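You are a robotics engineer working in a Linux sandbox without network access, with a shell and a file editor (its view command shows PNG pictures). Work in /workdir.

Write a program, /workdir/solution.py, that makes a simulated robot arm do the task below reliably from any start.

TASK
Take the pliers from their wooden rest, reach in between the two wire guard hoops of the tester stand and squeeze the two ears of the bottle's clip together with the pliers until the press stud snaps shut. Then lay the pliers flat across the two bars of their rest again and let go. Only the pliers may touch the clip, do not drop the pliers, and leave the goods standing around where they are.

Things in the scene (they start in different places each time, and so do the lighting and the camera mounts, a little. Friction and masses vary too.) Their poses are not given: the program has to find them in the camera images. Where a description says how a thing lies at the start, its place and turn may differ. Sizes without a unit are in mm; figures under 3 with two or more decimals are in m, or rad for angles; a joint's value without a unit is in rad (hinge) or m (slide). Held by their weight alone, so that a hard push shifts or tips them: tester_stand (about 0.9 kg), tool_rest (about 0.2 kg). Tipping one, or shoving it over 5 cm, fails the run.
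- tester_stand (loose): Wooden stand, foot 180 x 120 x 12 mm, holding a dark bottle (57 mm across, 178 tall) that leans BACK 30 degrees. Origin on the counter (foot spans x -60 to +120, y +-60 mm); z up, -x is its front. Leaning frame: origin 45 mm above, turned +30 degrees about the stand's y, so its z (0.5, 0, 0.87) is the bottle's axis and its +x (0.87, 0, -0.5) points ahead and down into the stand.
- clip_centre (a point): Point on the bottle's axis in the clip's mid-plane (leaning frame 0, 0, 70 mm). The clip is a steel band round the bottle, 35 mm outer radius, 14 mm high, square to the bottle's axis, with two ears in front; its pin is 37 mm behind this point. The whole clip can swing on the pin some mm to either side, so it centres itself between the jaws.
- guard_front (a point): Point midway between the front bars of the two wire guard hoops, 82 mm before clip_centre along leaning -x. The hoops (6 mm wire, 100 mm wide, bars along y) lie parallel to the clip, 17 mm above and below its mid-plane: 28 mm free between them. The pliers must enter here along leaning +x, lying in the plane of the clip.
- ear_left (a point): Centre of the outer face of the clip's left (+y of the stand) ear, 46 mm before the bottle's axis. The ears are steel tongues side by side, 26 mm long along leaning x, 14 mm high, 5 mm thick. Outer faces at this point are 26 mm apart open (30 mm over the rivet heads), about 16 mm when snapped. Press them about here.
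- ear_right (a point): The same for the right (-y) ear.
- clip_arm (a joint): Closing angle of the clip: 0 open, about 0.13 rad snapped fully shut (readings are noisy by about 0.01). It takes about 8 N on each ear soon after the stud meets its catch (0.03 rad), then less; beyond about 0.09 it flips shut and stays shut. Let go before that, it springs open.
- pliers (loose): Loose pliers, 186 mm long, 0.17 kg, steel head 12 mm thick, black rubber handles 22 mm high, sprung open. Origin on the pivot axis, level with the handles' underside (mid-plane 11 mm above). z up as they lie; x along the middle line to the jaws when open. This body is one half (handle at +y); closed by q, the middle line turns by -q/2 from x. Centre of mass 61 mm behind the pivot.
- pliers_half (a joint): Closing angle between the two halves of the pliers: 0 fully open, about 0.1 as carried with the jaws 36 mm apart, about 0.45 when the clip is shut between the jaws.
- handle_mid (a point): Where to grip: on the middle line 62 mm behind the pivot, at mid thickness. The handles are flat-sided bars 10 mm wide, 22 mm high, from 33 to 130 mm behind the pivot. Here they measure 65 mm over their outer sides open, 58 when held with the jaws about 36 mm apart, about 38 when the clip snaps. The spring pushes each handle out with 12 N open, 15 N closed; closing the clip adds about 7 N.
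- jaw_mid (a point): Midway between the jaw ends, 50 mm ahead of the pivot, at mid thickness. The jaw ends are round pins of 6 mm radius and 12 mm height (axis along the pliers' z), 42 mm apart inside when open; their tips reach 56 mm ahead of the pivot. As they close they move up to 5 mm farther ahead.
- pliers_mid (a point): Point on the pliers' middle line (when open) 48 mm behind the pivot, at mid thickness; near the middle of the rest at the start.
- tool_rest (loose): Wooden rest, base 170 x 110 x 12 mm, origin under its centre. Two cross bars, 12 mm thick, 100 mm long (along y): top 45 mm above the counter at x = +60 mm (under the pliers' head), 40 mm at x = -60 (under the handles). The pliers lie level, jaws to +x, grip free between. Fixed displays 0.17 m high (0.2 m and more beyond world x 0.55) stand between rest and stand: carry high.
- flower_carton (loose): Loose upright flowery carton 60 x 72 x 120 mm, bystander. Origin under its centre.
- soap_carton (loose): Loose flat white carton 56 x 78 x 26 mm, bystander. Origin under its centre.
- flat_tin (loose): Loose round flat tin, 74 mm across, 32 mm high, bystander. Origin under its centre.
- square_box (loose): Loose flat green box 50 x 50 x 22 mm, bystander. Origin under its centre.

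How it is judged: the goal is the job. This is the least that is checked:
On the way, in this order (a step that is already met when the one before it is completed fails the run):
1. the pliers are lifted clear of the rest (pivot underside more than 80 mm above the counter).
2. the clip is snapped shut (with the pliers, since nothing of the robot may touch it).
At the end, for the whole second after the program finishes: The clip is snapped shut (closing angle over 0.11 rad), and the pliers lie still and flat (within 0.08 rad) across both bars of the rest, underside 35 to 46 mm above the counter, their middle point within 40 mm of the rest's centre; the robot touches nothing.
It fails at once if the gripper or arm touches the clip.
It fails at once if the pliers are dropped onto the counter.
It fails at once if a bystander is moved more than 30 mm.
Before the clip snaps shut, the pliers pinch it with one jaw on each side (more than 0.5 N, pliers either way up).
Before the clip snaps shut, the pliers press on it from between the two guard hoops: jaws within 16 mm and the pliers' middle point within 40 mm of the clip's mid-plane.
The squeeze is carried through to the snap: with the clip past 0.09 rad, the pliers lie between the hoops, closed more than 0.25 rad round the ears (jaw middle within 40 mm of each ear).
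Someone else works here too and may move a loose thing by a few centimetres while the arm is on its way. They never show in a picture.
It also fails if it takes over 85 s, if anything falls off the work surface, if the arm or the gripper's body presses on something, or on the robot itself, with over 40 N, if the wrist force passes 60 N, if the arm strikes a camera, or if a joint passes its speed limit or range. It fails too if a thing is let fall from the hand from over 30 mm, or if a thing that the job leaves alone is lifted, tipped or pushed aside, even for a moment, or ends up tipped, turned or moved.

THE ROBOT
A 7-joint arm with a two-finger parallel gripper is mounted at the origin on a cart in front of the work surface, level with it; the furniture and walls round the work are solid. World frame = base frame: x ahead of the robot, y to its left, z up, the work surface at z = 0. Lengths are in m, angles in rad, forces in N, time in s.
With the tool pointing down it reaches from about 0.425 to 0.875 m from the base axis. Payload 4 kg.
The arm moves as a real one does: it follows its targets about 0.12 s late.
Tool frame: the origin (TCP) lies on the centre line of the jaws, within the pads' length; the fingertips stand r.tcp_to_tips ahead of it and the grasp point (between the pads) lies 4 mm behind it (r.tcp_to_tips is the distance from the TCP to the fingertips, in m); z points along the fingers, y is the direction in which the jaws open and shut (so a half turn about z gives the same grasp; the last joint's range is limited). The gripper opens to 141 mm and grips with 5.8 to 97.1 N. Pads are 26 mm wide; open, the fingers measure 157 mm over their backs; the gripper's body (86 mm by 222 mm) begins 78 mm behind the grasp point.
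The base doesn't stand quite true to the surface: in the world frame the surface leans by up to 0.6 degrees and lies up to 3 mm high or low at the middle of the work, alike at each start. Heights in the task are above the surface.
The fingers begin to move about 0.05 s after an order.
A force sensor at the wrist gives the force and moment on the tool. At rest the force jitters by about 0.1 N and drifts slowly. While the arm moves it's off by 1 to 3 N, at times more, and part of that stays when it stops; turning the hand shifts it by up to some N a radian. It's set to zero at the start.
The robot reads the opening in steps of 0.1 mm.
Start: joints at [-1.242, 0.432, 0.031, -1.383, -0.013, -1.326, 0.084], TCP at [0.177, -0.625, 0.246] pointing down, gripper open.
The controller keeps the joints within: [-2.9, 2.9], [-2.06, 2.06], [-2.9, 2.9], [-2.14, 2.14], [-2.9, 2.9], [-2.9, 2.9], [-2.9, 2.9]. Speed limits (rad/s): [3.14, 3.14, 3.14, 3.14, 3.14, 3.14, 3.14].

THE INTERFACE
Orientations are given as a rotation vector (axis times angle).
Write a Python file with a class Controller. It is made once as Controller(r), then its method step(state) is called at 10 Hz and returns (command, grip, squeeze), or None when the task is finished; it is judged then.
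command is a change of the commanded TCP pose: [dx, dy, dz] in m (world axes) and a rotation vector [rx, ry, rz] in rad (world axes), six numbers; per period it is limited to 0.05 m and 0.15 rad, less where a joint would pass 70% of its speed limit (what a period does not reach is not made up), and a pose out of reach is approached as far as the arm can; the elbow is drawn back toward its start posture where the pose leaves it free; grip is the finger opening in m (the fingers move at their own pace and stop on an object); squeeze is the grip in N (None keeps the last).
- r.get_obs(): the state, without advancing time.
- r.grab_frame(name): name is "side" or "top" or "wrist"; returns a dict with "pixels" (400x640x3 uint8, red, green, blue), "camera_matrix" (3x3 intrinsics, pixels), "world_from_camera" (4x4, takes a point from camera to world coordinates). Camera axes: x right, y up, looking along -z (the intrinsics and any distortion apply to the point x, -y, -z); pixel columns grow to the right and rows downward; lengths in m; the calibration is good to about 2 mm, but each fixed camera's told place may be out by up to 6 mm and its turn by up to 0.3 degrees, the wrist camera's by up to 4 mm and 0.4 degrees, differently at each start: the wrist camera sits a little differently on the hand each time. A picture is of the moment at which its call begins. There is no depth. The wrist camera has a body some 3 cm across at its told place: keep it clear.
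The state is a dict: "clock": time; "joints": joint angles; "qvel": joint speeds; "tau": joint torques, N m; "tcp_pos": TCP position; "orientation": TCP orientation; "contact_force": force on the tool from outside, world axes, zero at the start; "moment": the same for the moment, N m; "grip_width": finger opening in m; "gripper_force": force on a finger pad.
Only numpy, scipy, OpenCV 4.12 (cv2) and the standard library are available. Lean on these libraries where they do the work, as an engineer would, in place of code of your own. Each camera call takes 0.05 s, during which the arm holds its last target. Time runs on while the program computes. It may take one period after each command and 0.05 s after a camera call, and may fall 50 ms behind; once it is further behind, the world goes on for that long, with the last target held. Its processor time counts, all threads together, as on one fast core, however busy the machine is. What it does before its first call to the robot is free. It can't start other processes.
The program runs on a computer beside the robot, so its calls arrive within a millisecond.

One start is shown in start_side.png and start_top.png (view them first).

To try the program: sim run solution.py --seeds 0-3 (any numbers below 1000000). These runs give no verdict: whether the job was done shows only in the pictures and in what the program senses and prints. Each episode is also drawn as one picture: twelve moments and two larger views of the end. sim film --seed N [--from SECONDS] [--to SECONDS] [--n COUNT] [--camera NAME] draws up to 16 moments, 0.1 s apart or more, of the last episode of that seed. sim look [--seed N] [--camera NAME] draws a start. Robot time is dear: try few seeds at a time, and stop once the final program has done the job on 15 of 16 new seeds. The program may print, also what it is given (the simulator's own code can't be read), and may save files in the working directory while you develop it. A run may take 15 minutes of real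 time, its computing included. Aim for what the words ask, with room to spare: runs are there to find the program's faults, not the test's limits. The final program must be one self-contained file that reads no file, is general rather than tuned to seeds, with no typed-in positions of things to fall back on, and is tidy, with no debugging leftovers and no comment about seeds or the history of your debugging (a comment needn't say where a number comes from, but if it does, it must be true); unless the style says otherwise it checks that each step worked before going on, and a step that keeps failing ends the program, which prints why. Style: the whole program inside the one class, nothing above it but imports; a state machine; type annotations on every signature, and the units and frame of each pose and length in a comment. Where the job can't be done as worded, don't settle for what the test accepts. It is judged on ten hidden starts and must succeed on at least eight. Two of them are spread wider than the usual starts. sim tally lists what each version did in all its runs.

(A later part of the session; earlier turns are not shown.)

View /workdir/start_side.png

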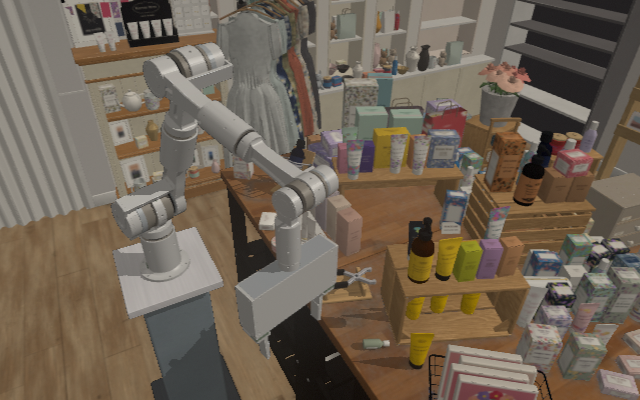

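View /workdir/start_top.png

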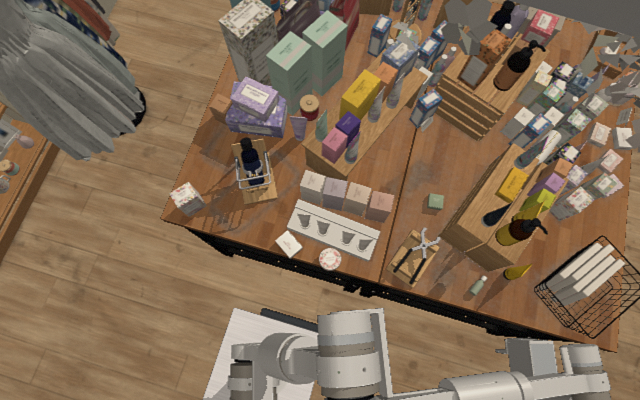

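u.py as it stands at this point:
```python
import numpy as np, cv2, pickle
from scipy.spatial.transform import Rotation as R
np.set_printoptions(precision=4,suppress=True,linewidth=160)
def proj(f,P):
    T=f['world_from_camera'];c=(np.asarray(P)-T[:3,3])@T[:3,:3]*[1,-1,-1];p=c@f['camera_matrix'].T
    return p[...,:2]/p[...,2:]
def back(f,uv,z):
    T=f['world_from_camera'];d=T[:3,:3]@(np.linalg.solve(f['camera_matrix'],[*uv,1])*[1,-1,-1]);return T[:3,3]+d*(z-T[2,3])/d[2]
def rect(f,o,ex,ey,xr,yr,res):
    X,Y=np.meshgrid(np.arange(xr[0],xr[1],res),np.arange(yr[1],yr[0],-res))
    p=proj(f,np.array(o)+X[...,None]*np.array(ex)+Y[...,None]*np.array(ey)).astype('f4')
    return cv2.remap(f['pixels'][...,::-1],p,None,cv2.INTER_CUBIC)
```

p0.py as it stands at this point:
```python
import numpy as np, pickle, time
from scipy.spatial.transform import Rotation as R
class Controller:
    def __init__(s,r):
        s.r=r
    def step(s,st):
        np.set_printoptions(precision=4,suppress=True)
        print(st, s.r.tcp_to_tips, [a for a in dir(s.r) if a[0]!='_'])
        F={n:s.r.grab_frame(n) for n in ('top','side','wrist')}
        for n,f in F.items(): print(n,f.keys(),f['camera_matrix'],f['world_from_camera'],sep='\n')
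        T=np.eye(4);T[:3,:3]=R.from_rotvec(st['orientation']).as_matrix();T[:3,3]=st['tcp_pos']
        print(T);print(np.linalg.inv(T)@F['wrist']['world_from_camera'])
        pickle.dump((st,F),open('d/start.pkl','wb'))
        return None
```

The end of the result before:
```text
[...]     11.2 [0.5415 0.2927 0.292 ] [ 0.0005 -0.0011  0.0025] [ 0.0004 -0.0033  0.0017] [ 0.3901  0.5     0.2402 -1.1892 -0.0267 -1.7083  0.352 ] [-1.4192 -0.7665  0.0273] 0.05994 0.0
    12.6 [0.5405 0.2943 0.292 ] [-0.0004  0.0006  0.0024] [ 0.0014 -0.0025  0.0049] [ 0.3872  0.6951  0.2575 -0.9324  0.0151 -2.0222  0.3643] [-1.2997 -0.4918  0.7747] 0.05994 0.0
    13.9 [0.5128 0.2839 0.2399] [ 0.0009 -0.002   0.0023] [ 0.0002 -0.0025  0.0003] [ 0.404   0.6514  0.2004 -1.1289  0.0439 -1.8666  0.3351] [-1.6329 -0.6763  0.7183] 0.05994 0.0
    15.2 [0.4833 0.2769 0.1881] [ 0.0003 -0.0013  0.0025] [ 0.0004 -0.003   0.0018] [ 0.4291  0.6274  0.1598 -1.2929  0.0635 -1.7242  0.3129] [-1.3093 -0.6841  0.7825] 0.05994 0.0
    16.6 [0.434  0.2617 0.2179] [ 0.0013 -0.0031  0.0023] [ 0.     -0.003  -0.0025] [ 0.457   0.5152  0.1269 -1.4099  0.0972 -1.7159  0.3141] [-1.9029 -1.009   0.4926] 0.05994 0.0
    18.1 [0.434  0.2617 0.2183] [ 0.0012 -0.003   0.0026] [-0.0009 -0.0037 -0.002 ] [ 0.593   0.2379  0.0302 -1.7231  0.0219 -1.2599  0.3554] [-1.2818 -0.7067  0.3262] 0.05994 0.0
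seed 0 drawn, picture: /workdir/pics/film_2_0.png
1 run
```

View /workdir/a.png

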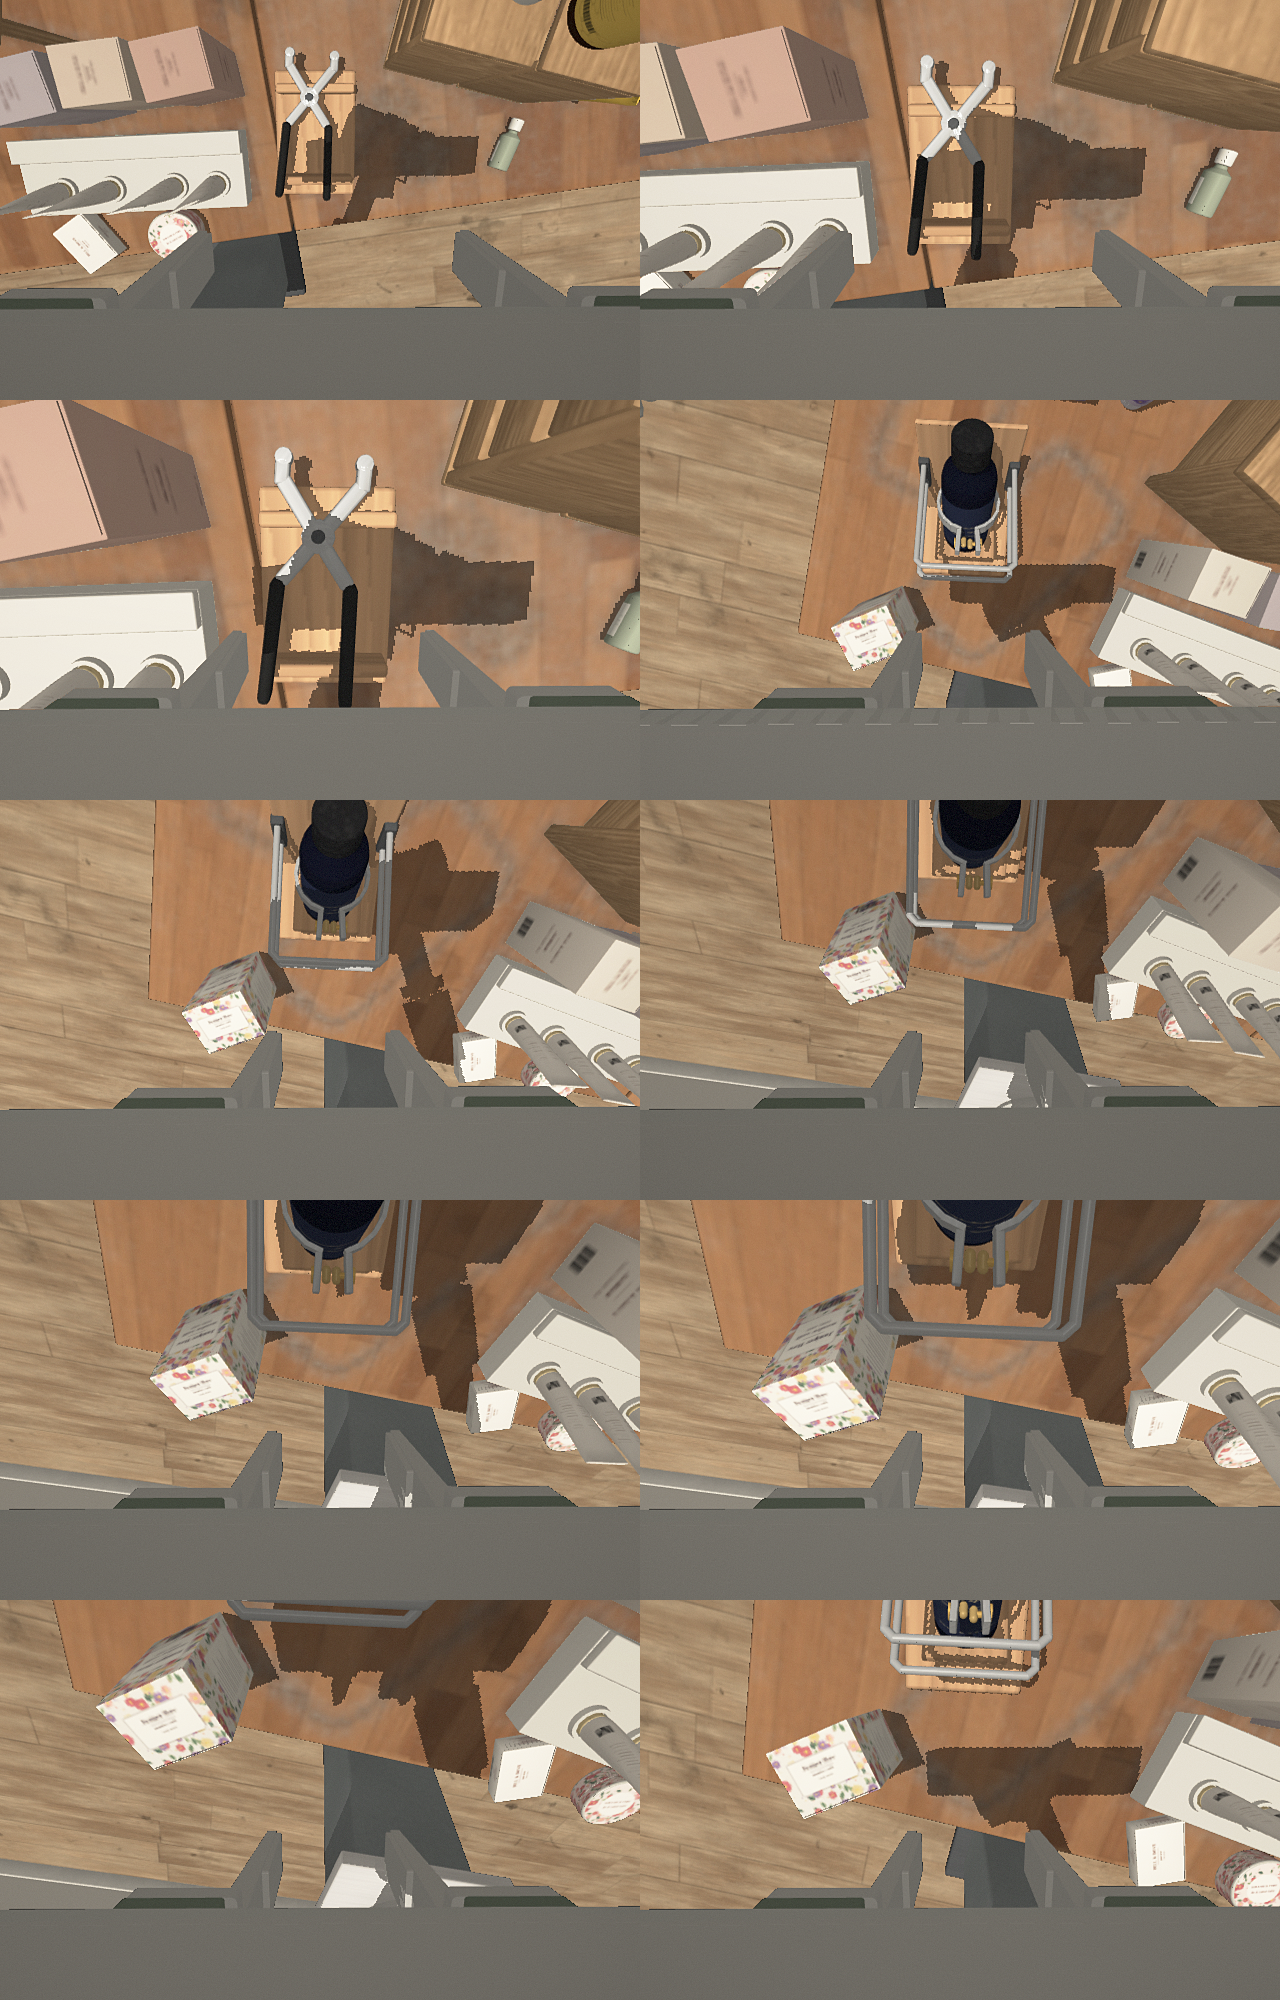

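```bash
cd /workdir; python3 -c "
from u import *
L=pickle.load(open('d/p1.pkl','rb'))
f=L[2][1]['wrist']
print(f['camera_matrix'])
for k,pts in ((2,[(318,137,.058),(283,55,.057),(366,63,.057),(277,182,.062),(350,189,.062),(263,298,.062),(345,305,.062)]),):
  P=np.array([back(f,p[:2],p[2]) for p in pts]);d=(P[1]+P[2])/2-(P[5]+P[6])/2;yaw=np.arctan2(d[1],d[0]);M=R.from_euler('z',yaw).as_matrix();print(P[0],yaw,(P-P[0])@M)
a=rect(f,P[0],M[:,0],M[:,1],(-.15,.07),(-.07,.07),.0002)
def grid(a):
  for x in range(0,a.shape[1],50):
    for y in range(0,a.shape[0],50): cv2.circle(a,(x,y),1,(0,255,0))
  return a
S=R.from_euler('ZY',[13,30],degrees=True).as_matrix();c=np.array([.583,.305,.045])+S@[0,0,.07]
b=rect(L[7][1]['wrist'],c,S[:,0],S[:,1],(-.15,.07),(-.08,.06),.0002)
cv2.imwrite('a.png',np.vstack([grid(a),grid(b)]))
rows=[]
for i,n in((1,'wrist'),(3,'wrist'),(7,'wrist'),(3,'top')):
  p=cv2.GaussianBlur(L[i][1][n]['pixels'].astype('f4'),(0,0),.6)+4
  g=np.clip((p[...,2]/p[...,0]-.3)/1,0,1); y=np.clip((p[...,1]/p[...,0]-.55)/.4,0,1);h=np.clip(((p[...,1]-p[...,2])/np.maximum(p[...,0]-p[...,2],10)-.2)/.6,0,1)
  rows.append(np.hstack([g,y,h])*255)
cv2.imwrite('b.png',np.vstack(rows))
cv2.imwrite('c.png',np.hstack([cv2.resize(L[i][1]['wrist']['pixels'][:220,240:420,::-1],None,fx=4,fy=4,interpolation=cv2.INTER_CUBIC) for i in (3,9)]))
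"
```

View /workdir/a.png

View /workdir/b.png

View /workdir/c.png

View /workdir/pics/film_2_0.png

```text
[[357.4278   0.     322.6018]
 [  0.     357.4278 201.2798]
 [  0.       0.       1.    ]]
[ 0.5449 -0.3361  0.058 ] -0.22615163606112804 [[ 0.      0.      0.    ]
 [ 0.0512  0.0276 -0.001 ]
 [ 0.0511 -0.0276 -0.001 ]
 [-0.0334  0.0261  0.004 ]
 [-0.0339 -0.0257  0.004 ]
 [-0.1245  0.0315  0.004 ]
 [-0.1249 -0.0316  0.004 ]]
[ WARN:0@0.346] global loadsave.cpp:1063 imwrite_ Unsupported depth image for selected encoder is fallbacked to CV_8U.
```

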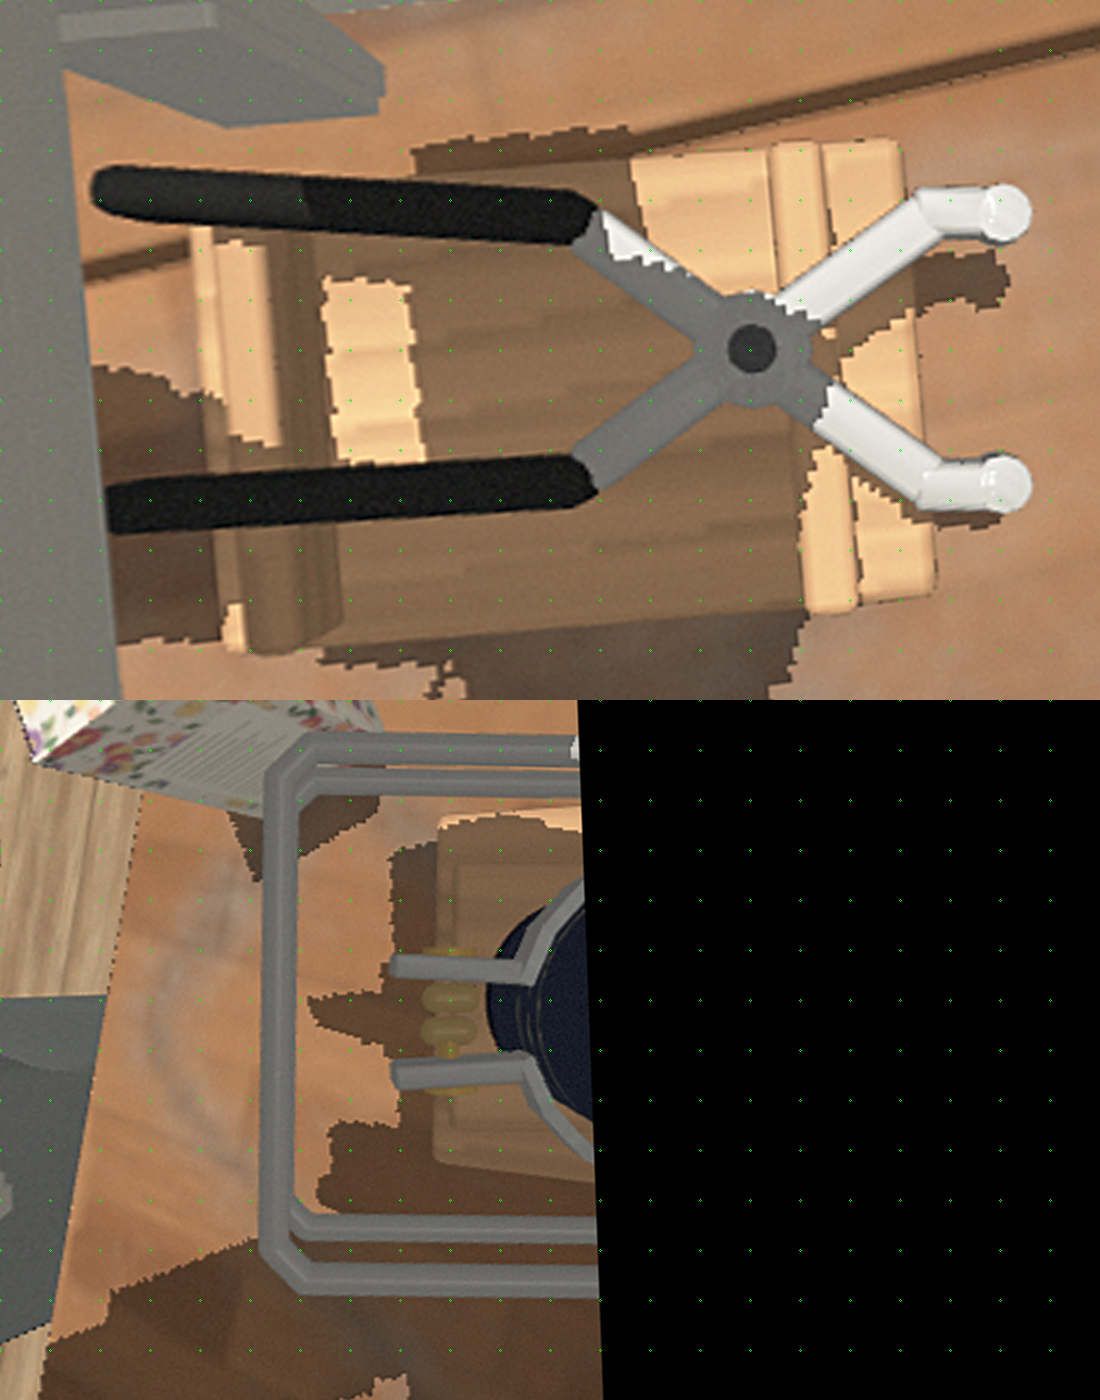

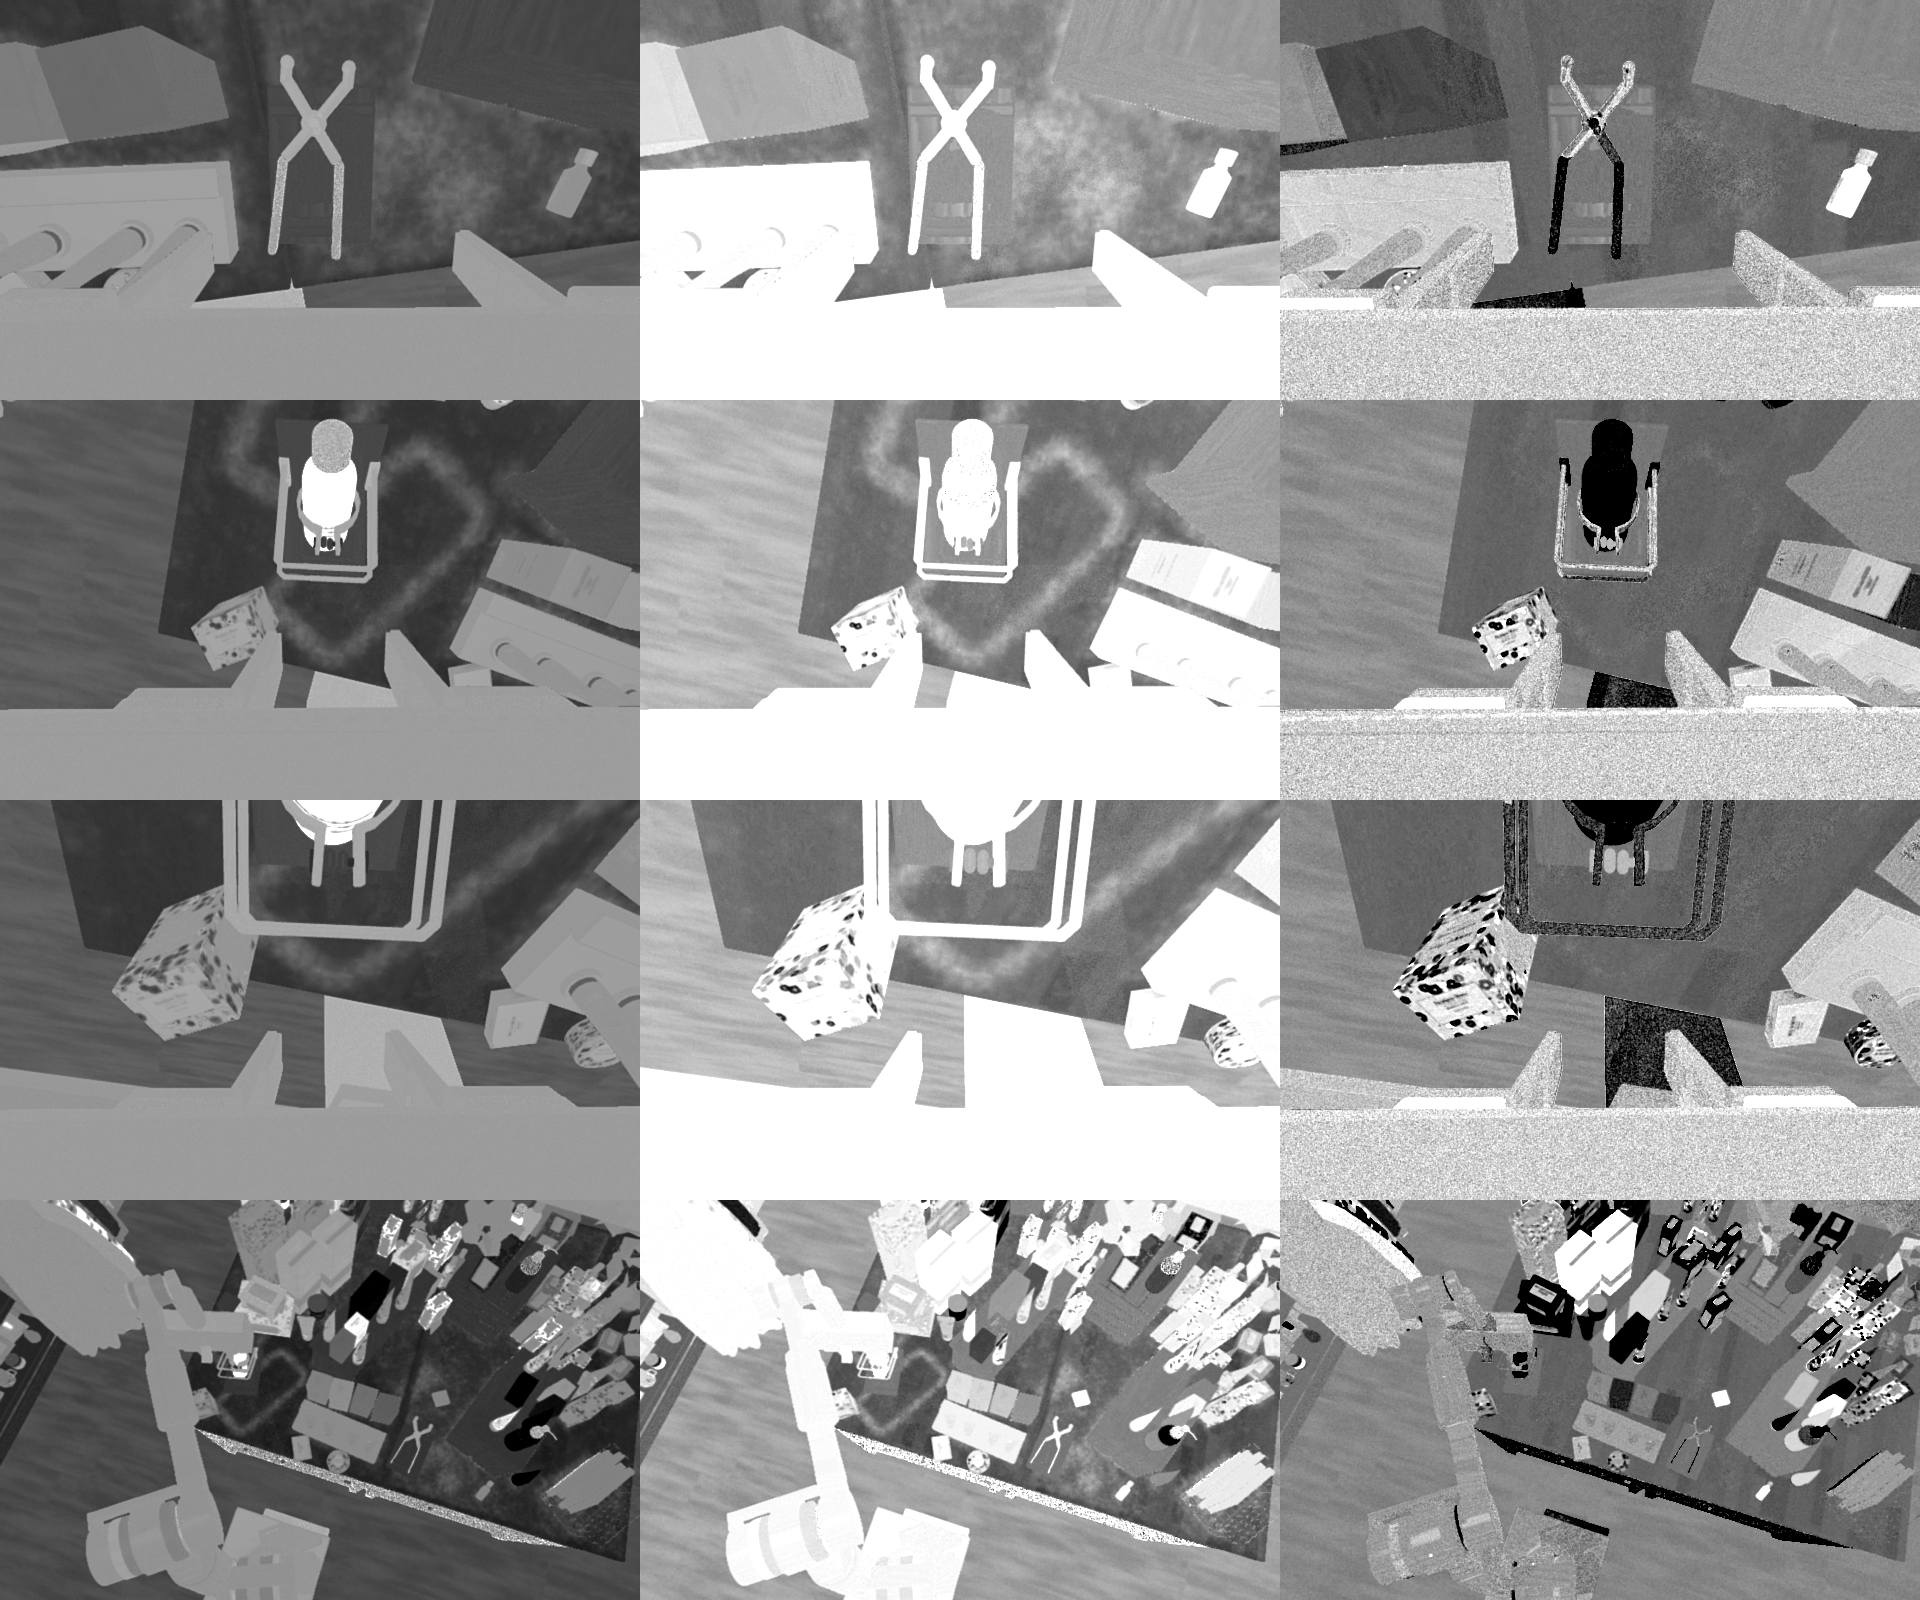

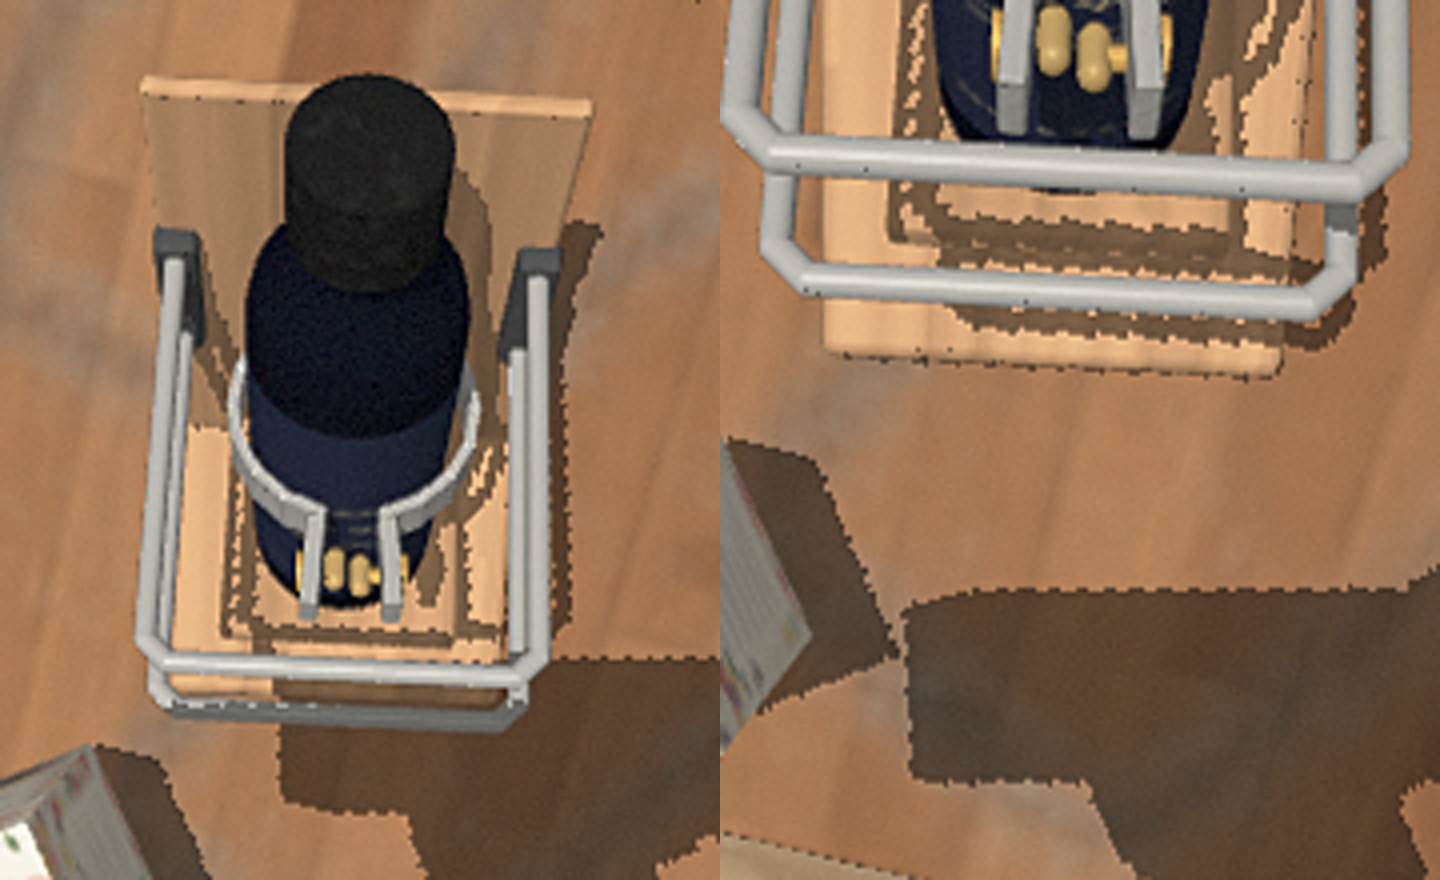

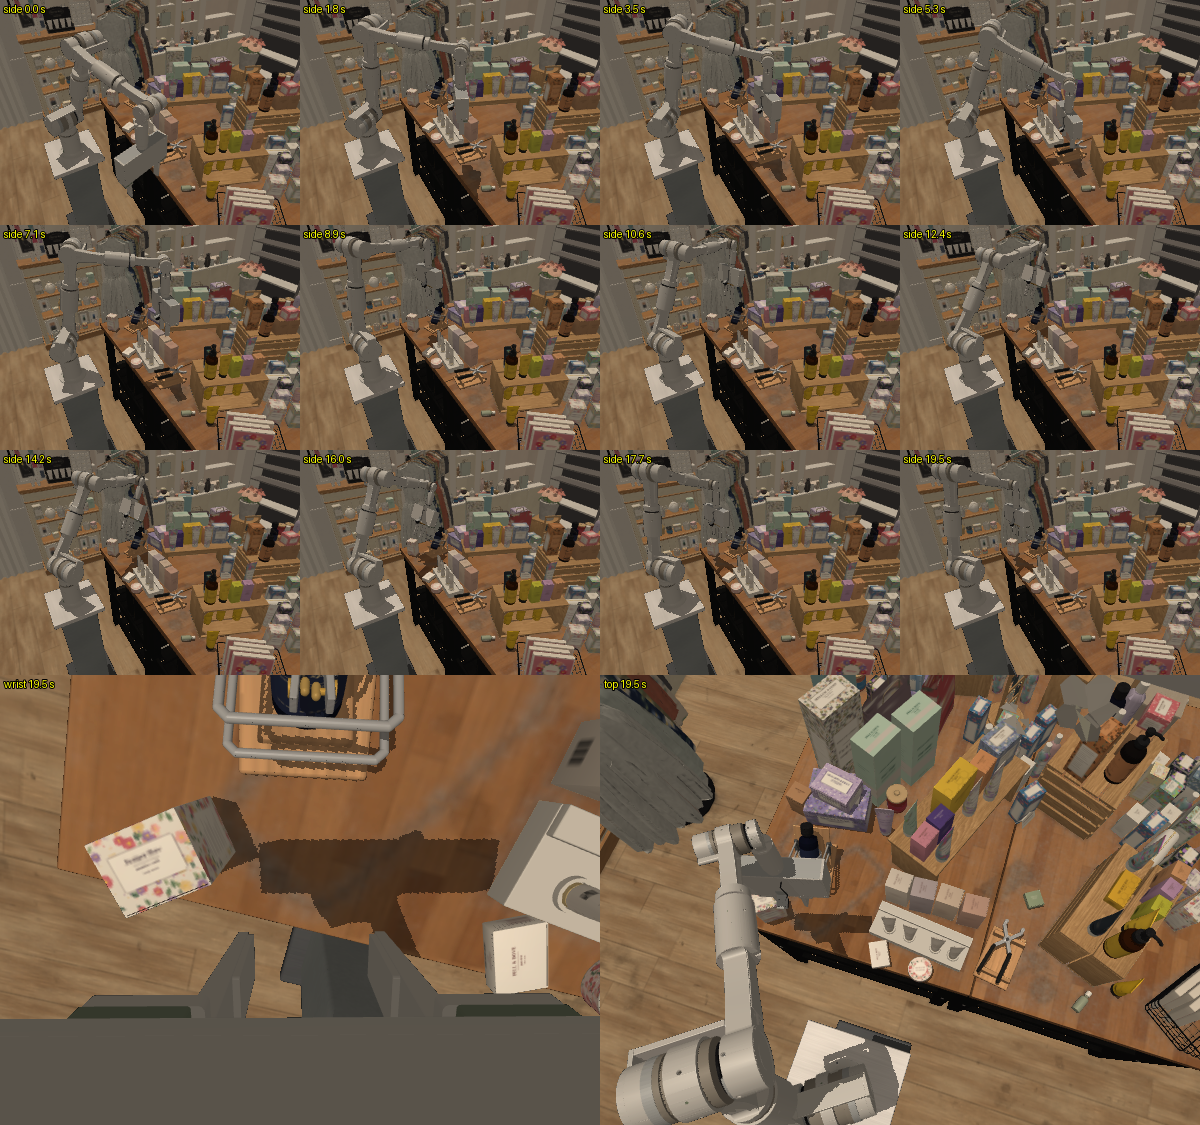

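```bash
cd /workdir; cat > p0.py <<'E'
import pickle
class Controller:
    def __init__(s,r): s.r=r
    def step(s,st):
        F={n:s.r.grab_frame(n) for n in ('wrist','top')}
        k='%.3f'%F['top']['camera_matrix'][0,0];print(k)
        pickle.dump((s.r.get_obs(),F),open(f'd/s_{k}.pkl','wb'))
E
sim run p0.py --seeds 0-15 | grep -v peaks | grep -v printed | paste - - ; python3 -c "
from u import *
import glob
I=[]
for n in sorted(glob.glob('d/s_*')):
  st,F=pickle.load(open(n,'rb'));f=dict(F['wrist'])
  T=np.eye(4);T[:3,:3]=R.from_rotvec(st['orientation']).as_matrix();T[:3,3]=st['tcp_pos']
  C=np.linalg.inv(T)@f['world_from_camera'];print(C[:3,3],R.from_matrix(C[:3,:3]).as_euler('xyz',degrees=True),f['camera_matrix'][[0,0,1],[0,2,2]])
  f['world_from_camera']=C;w=st['grip_width']/2
  a=cv2.resize(f['pixels'][...,::-1],None,fx=5,fy=5,interpolation=cv2.INTER_CUBIC)
  for s in(1,-1):
    cv2.polylines(a,[(proj(f,[[.013,s*w,.008],[-.013,s*w,.008],[-.013,s*w,-.016],[.013,s*w,-.016]])*5+2).round().astype('i4')],True,(0,255,0))
  I.append(np.hstack([a[1080:1560,700:1150],a[1080:1560,2150:2600]]))
cv2.imwrite('a.png',np.vstack([np.hstack(I[i:i+2]) for i in (0,2,4)]))
"
```

View /workdir/a.png

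```text
seed 0: ran (1.4 s)	    403.182
seed 1: ran (1.4 s)	    403.182
seed 2: ran (1.4 s)	    403.182
seed 3: ran (1.4 s)	    403.182
seed 4: ran (1.4 s)	    403.182
seed 5: ran (1.4 s)	    403.182
seed 6: ran (1.4 s)	    403.182
seed 7: ran (1.4 s)	    403.182
seed 8: ran (1.4 s)	    403.182
seed 9: ran (1.4 s)	    403.182
seed 10: ran (1.4 s)	    403.182
seed 11: ran (1.4 s)	    403.182
seed 12: ran (1.4 s)	    403.182
seed 13: ran (1.4 s)	    403.182
seed 14: ran (1.4 s)	    403.182
seed 15: ran (1.4 s)	    403.182
16 run	
[ 0.0763 -0.0056 -0.1878] [165.9713  -0.0186  89.9862] [357.4278 322.6018 201.2798]
Traceback (most recent call last):
  File "<string>", line 14, in <module>
    cv2.imwrite('a.png',np.vstack([np.hstack(I[i:i+2]) for i in (0,2,4)]))
                                   ~~~~~~~~~^^^^^^^^^^
ValueError: need at least one array to concatenate
```

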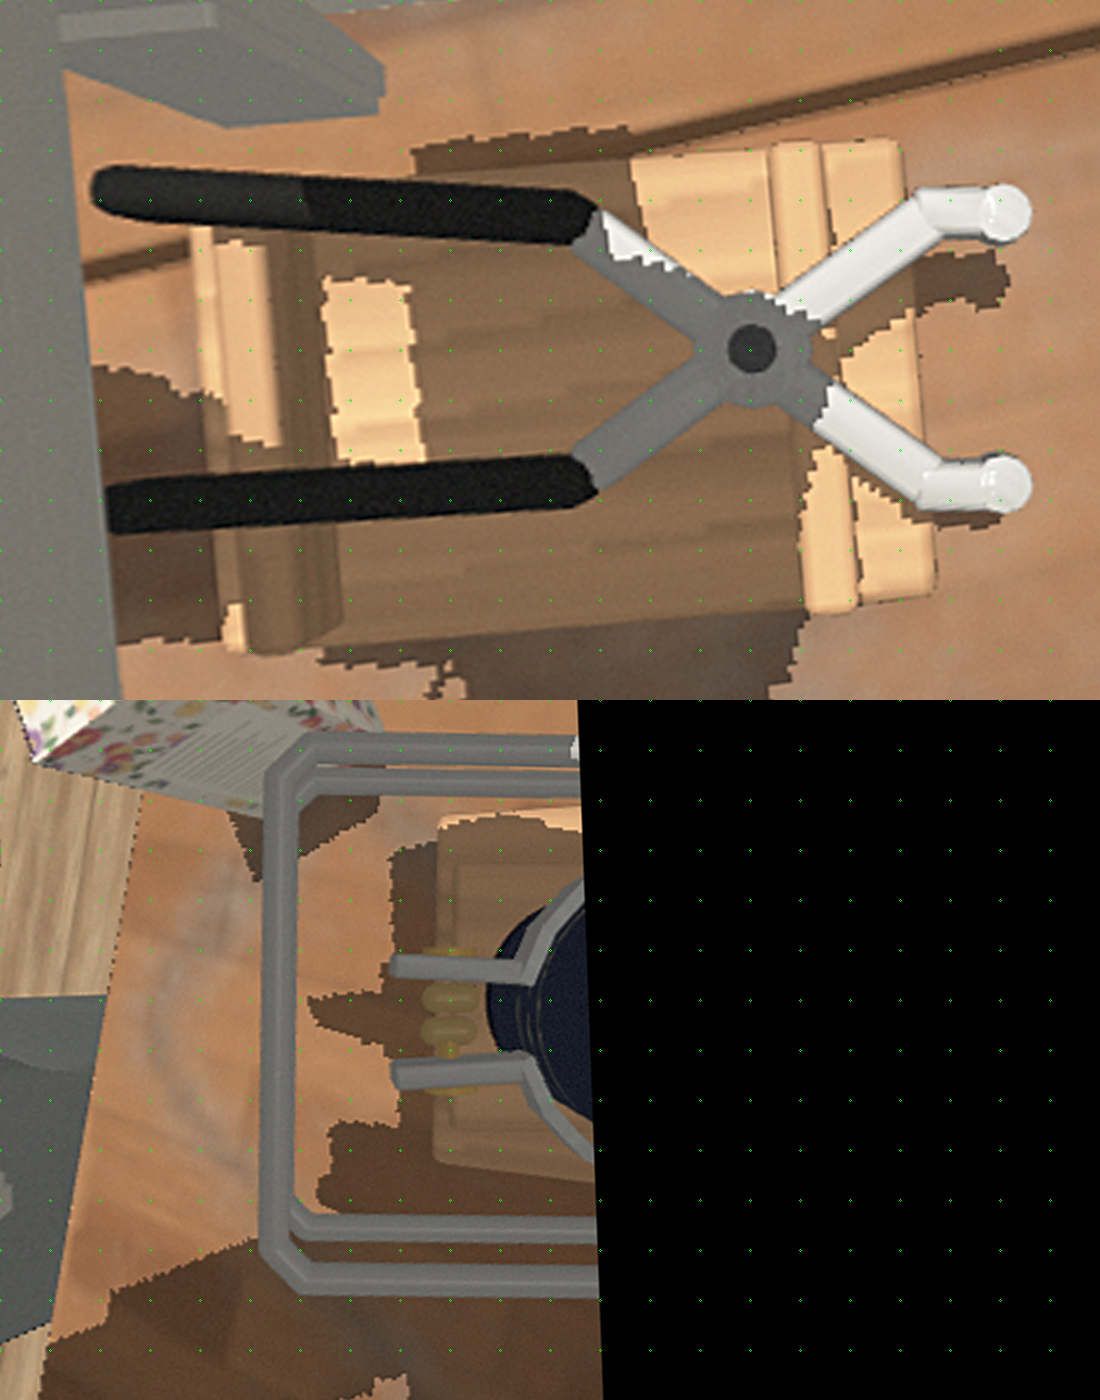

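```bash
cd /workdir; sed -i "s/k='%.3f'%F\['top'\]\['camera_matrix'\]\[0,0\]/k=int(F['top']['pixels'].sum())/" p0.py
sim run p0.py --seeds 0-11 | grep -v peaks | grep -v printed | paste - - ; python3 -c "
from u import *
import glob
I=[]
for n in sorted(glob.glob('d/s_*')):
  st,F=pickle.load(open(n,'rb'));f=dict(F['wrist'])
  T=np.eye(4);T[:3,:3]=R.from_rotvec(st['orientation']).as_matrix();T[:3,3]=st['tcp_pos']
  C=np.linalg.inv(T)@f['world_from_camera'];print(C[:3,3],R.from_matrix(C[:3,:3]).as_euler('xyz',degrees=True),f['camera_matrix'][[0,0,1],[0,2,2]])
  f['world_from_camera']=C;w=st['grip_width']/2
  a=cv2.resize(f['pixels'][...,::-1],None,fx=5,fy=5,interpolation=cv2.INTER_CUBIC)
  for s in(1,-1):
    cv2.polylines(a,[(proj(f,[[.013,s*w,.008],[-.013,s*w,.008],[-.013,s*w,-.016],[.013,s*w,-.016]])*5+2).round().astype('i4')],True,(0,255,0))
  I.append(np.hstack([a[1080:1560,700:1150],a[1080:1560,2150:2600]]))
cv2.imwrite('a.png',np.vstack([np.hstack(I[i:i+2]) for i in (0,2,4)]))
"
```

View /workdir/a.png

```text
seed 0: ran (1.4 s)	    89458481
seed 1: ran (1.4 s)	    86751714
seed 2: ran (1.4 s)	    90047510
seed 3: ran (1.4 s)	    87587124
seed 4: ran (1.4 s)	    92562528
seed 5: ran (1.4 s)	    88997989
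seed 6: ran (1.4 s)	    80736162
seed 7: ran (1.4 s)	    79374560
seed 8: ran (1.4 s)	    92402899
seed 9: ran (1.4 s)	    89712329
seed 10: ran (1.4 s)	    94670350
seed 11: ran (1.4 s)	    86840826
12 run	
[ 0.0763 -0.0056 -0.1878] [165.9713  -0.0186  89.9862] [357.4278 322.6018 201.2798]
[ 0.0763 -0.0056 -0.1878] [165.9702  -0.0185  89.986 ] [357.4278 322.6018 201.2798]
[ 0.0763 -0.0056 -0.1878] [165.9707  -0.0188  89.9871] [357.4278 322.6018 201.2798]
[ 0.0763 -0.0056 -0.1878] [165.9699  -0.0185  89.9862] [357.4278 322.6018 201.2798]
[ 0.0763 -0.0056 -0.1878] [165.9704  -0.0186  89.9863] [357.4278 322.6018 201.2798]
[ 0.0763 -0.0056 -0.1878] [165.9705  -0.0189  89.9861] [357.4278 322.6018 201.2798]
[ 0.0763 -0.0056 -0.1878] [165.9712  -0.019   89.9866] [357.4278 322.6018 201.2798]
[ 0.0763 -0.0056 -0.1878] [165.9706  -0.0182  89.9862] [357.4278 322.6018 201.2798]
[ 0.0763 -0.0056 -0.1878] [165.9704  -0.0186  89.9864] [357.4278 322.6018 201.2798]
[ 0.0763 -0.0056 -0.1878] [165.9713  -0.0188  89.9864] [357.4278 322.6018 201.2798]
[ 0.0763 -0.0056 -0.1878] [165.9702  -0.0184  89.987 ] [357.4278 322.6018 201.2798]
[ 0.0763 -0.0056 -0.1878] [165.9709  -0.0187  89.9868] [357.4278 322.6018 201.2798]
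[ 0.0763 -0.0056 -0.1878] [165.9707  -0.0183  89.986 ] [357.4278 322.6018 201.2798]
```

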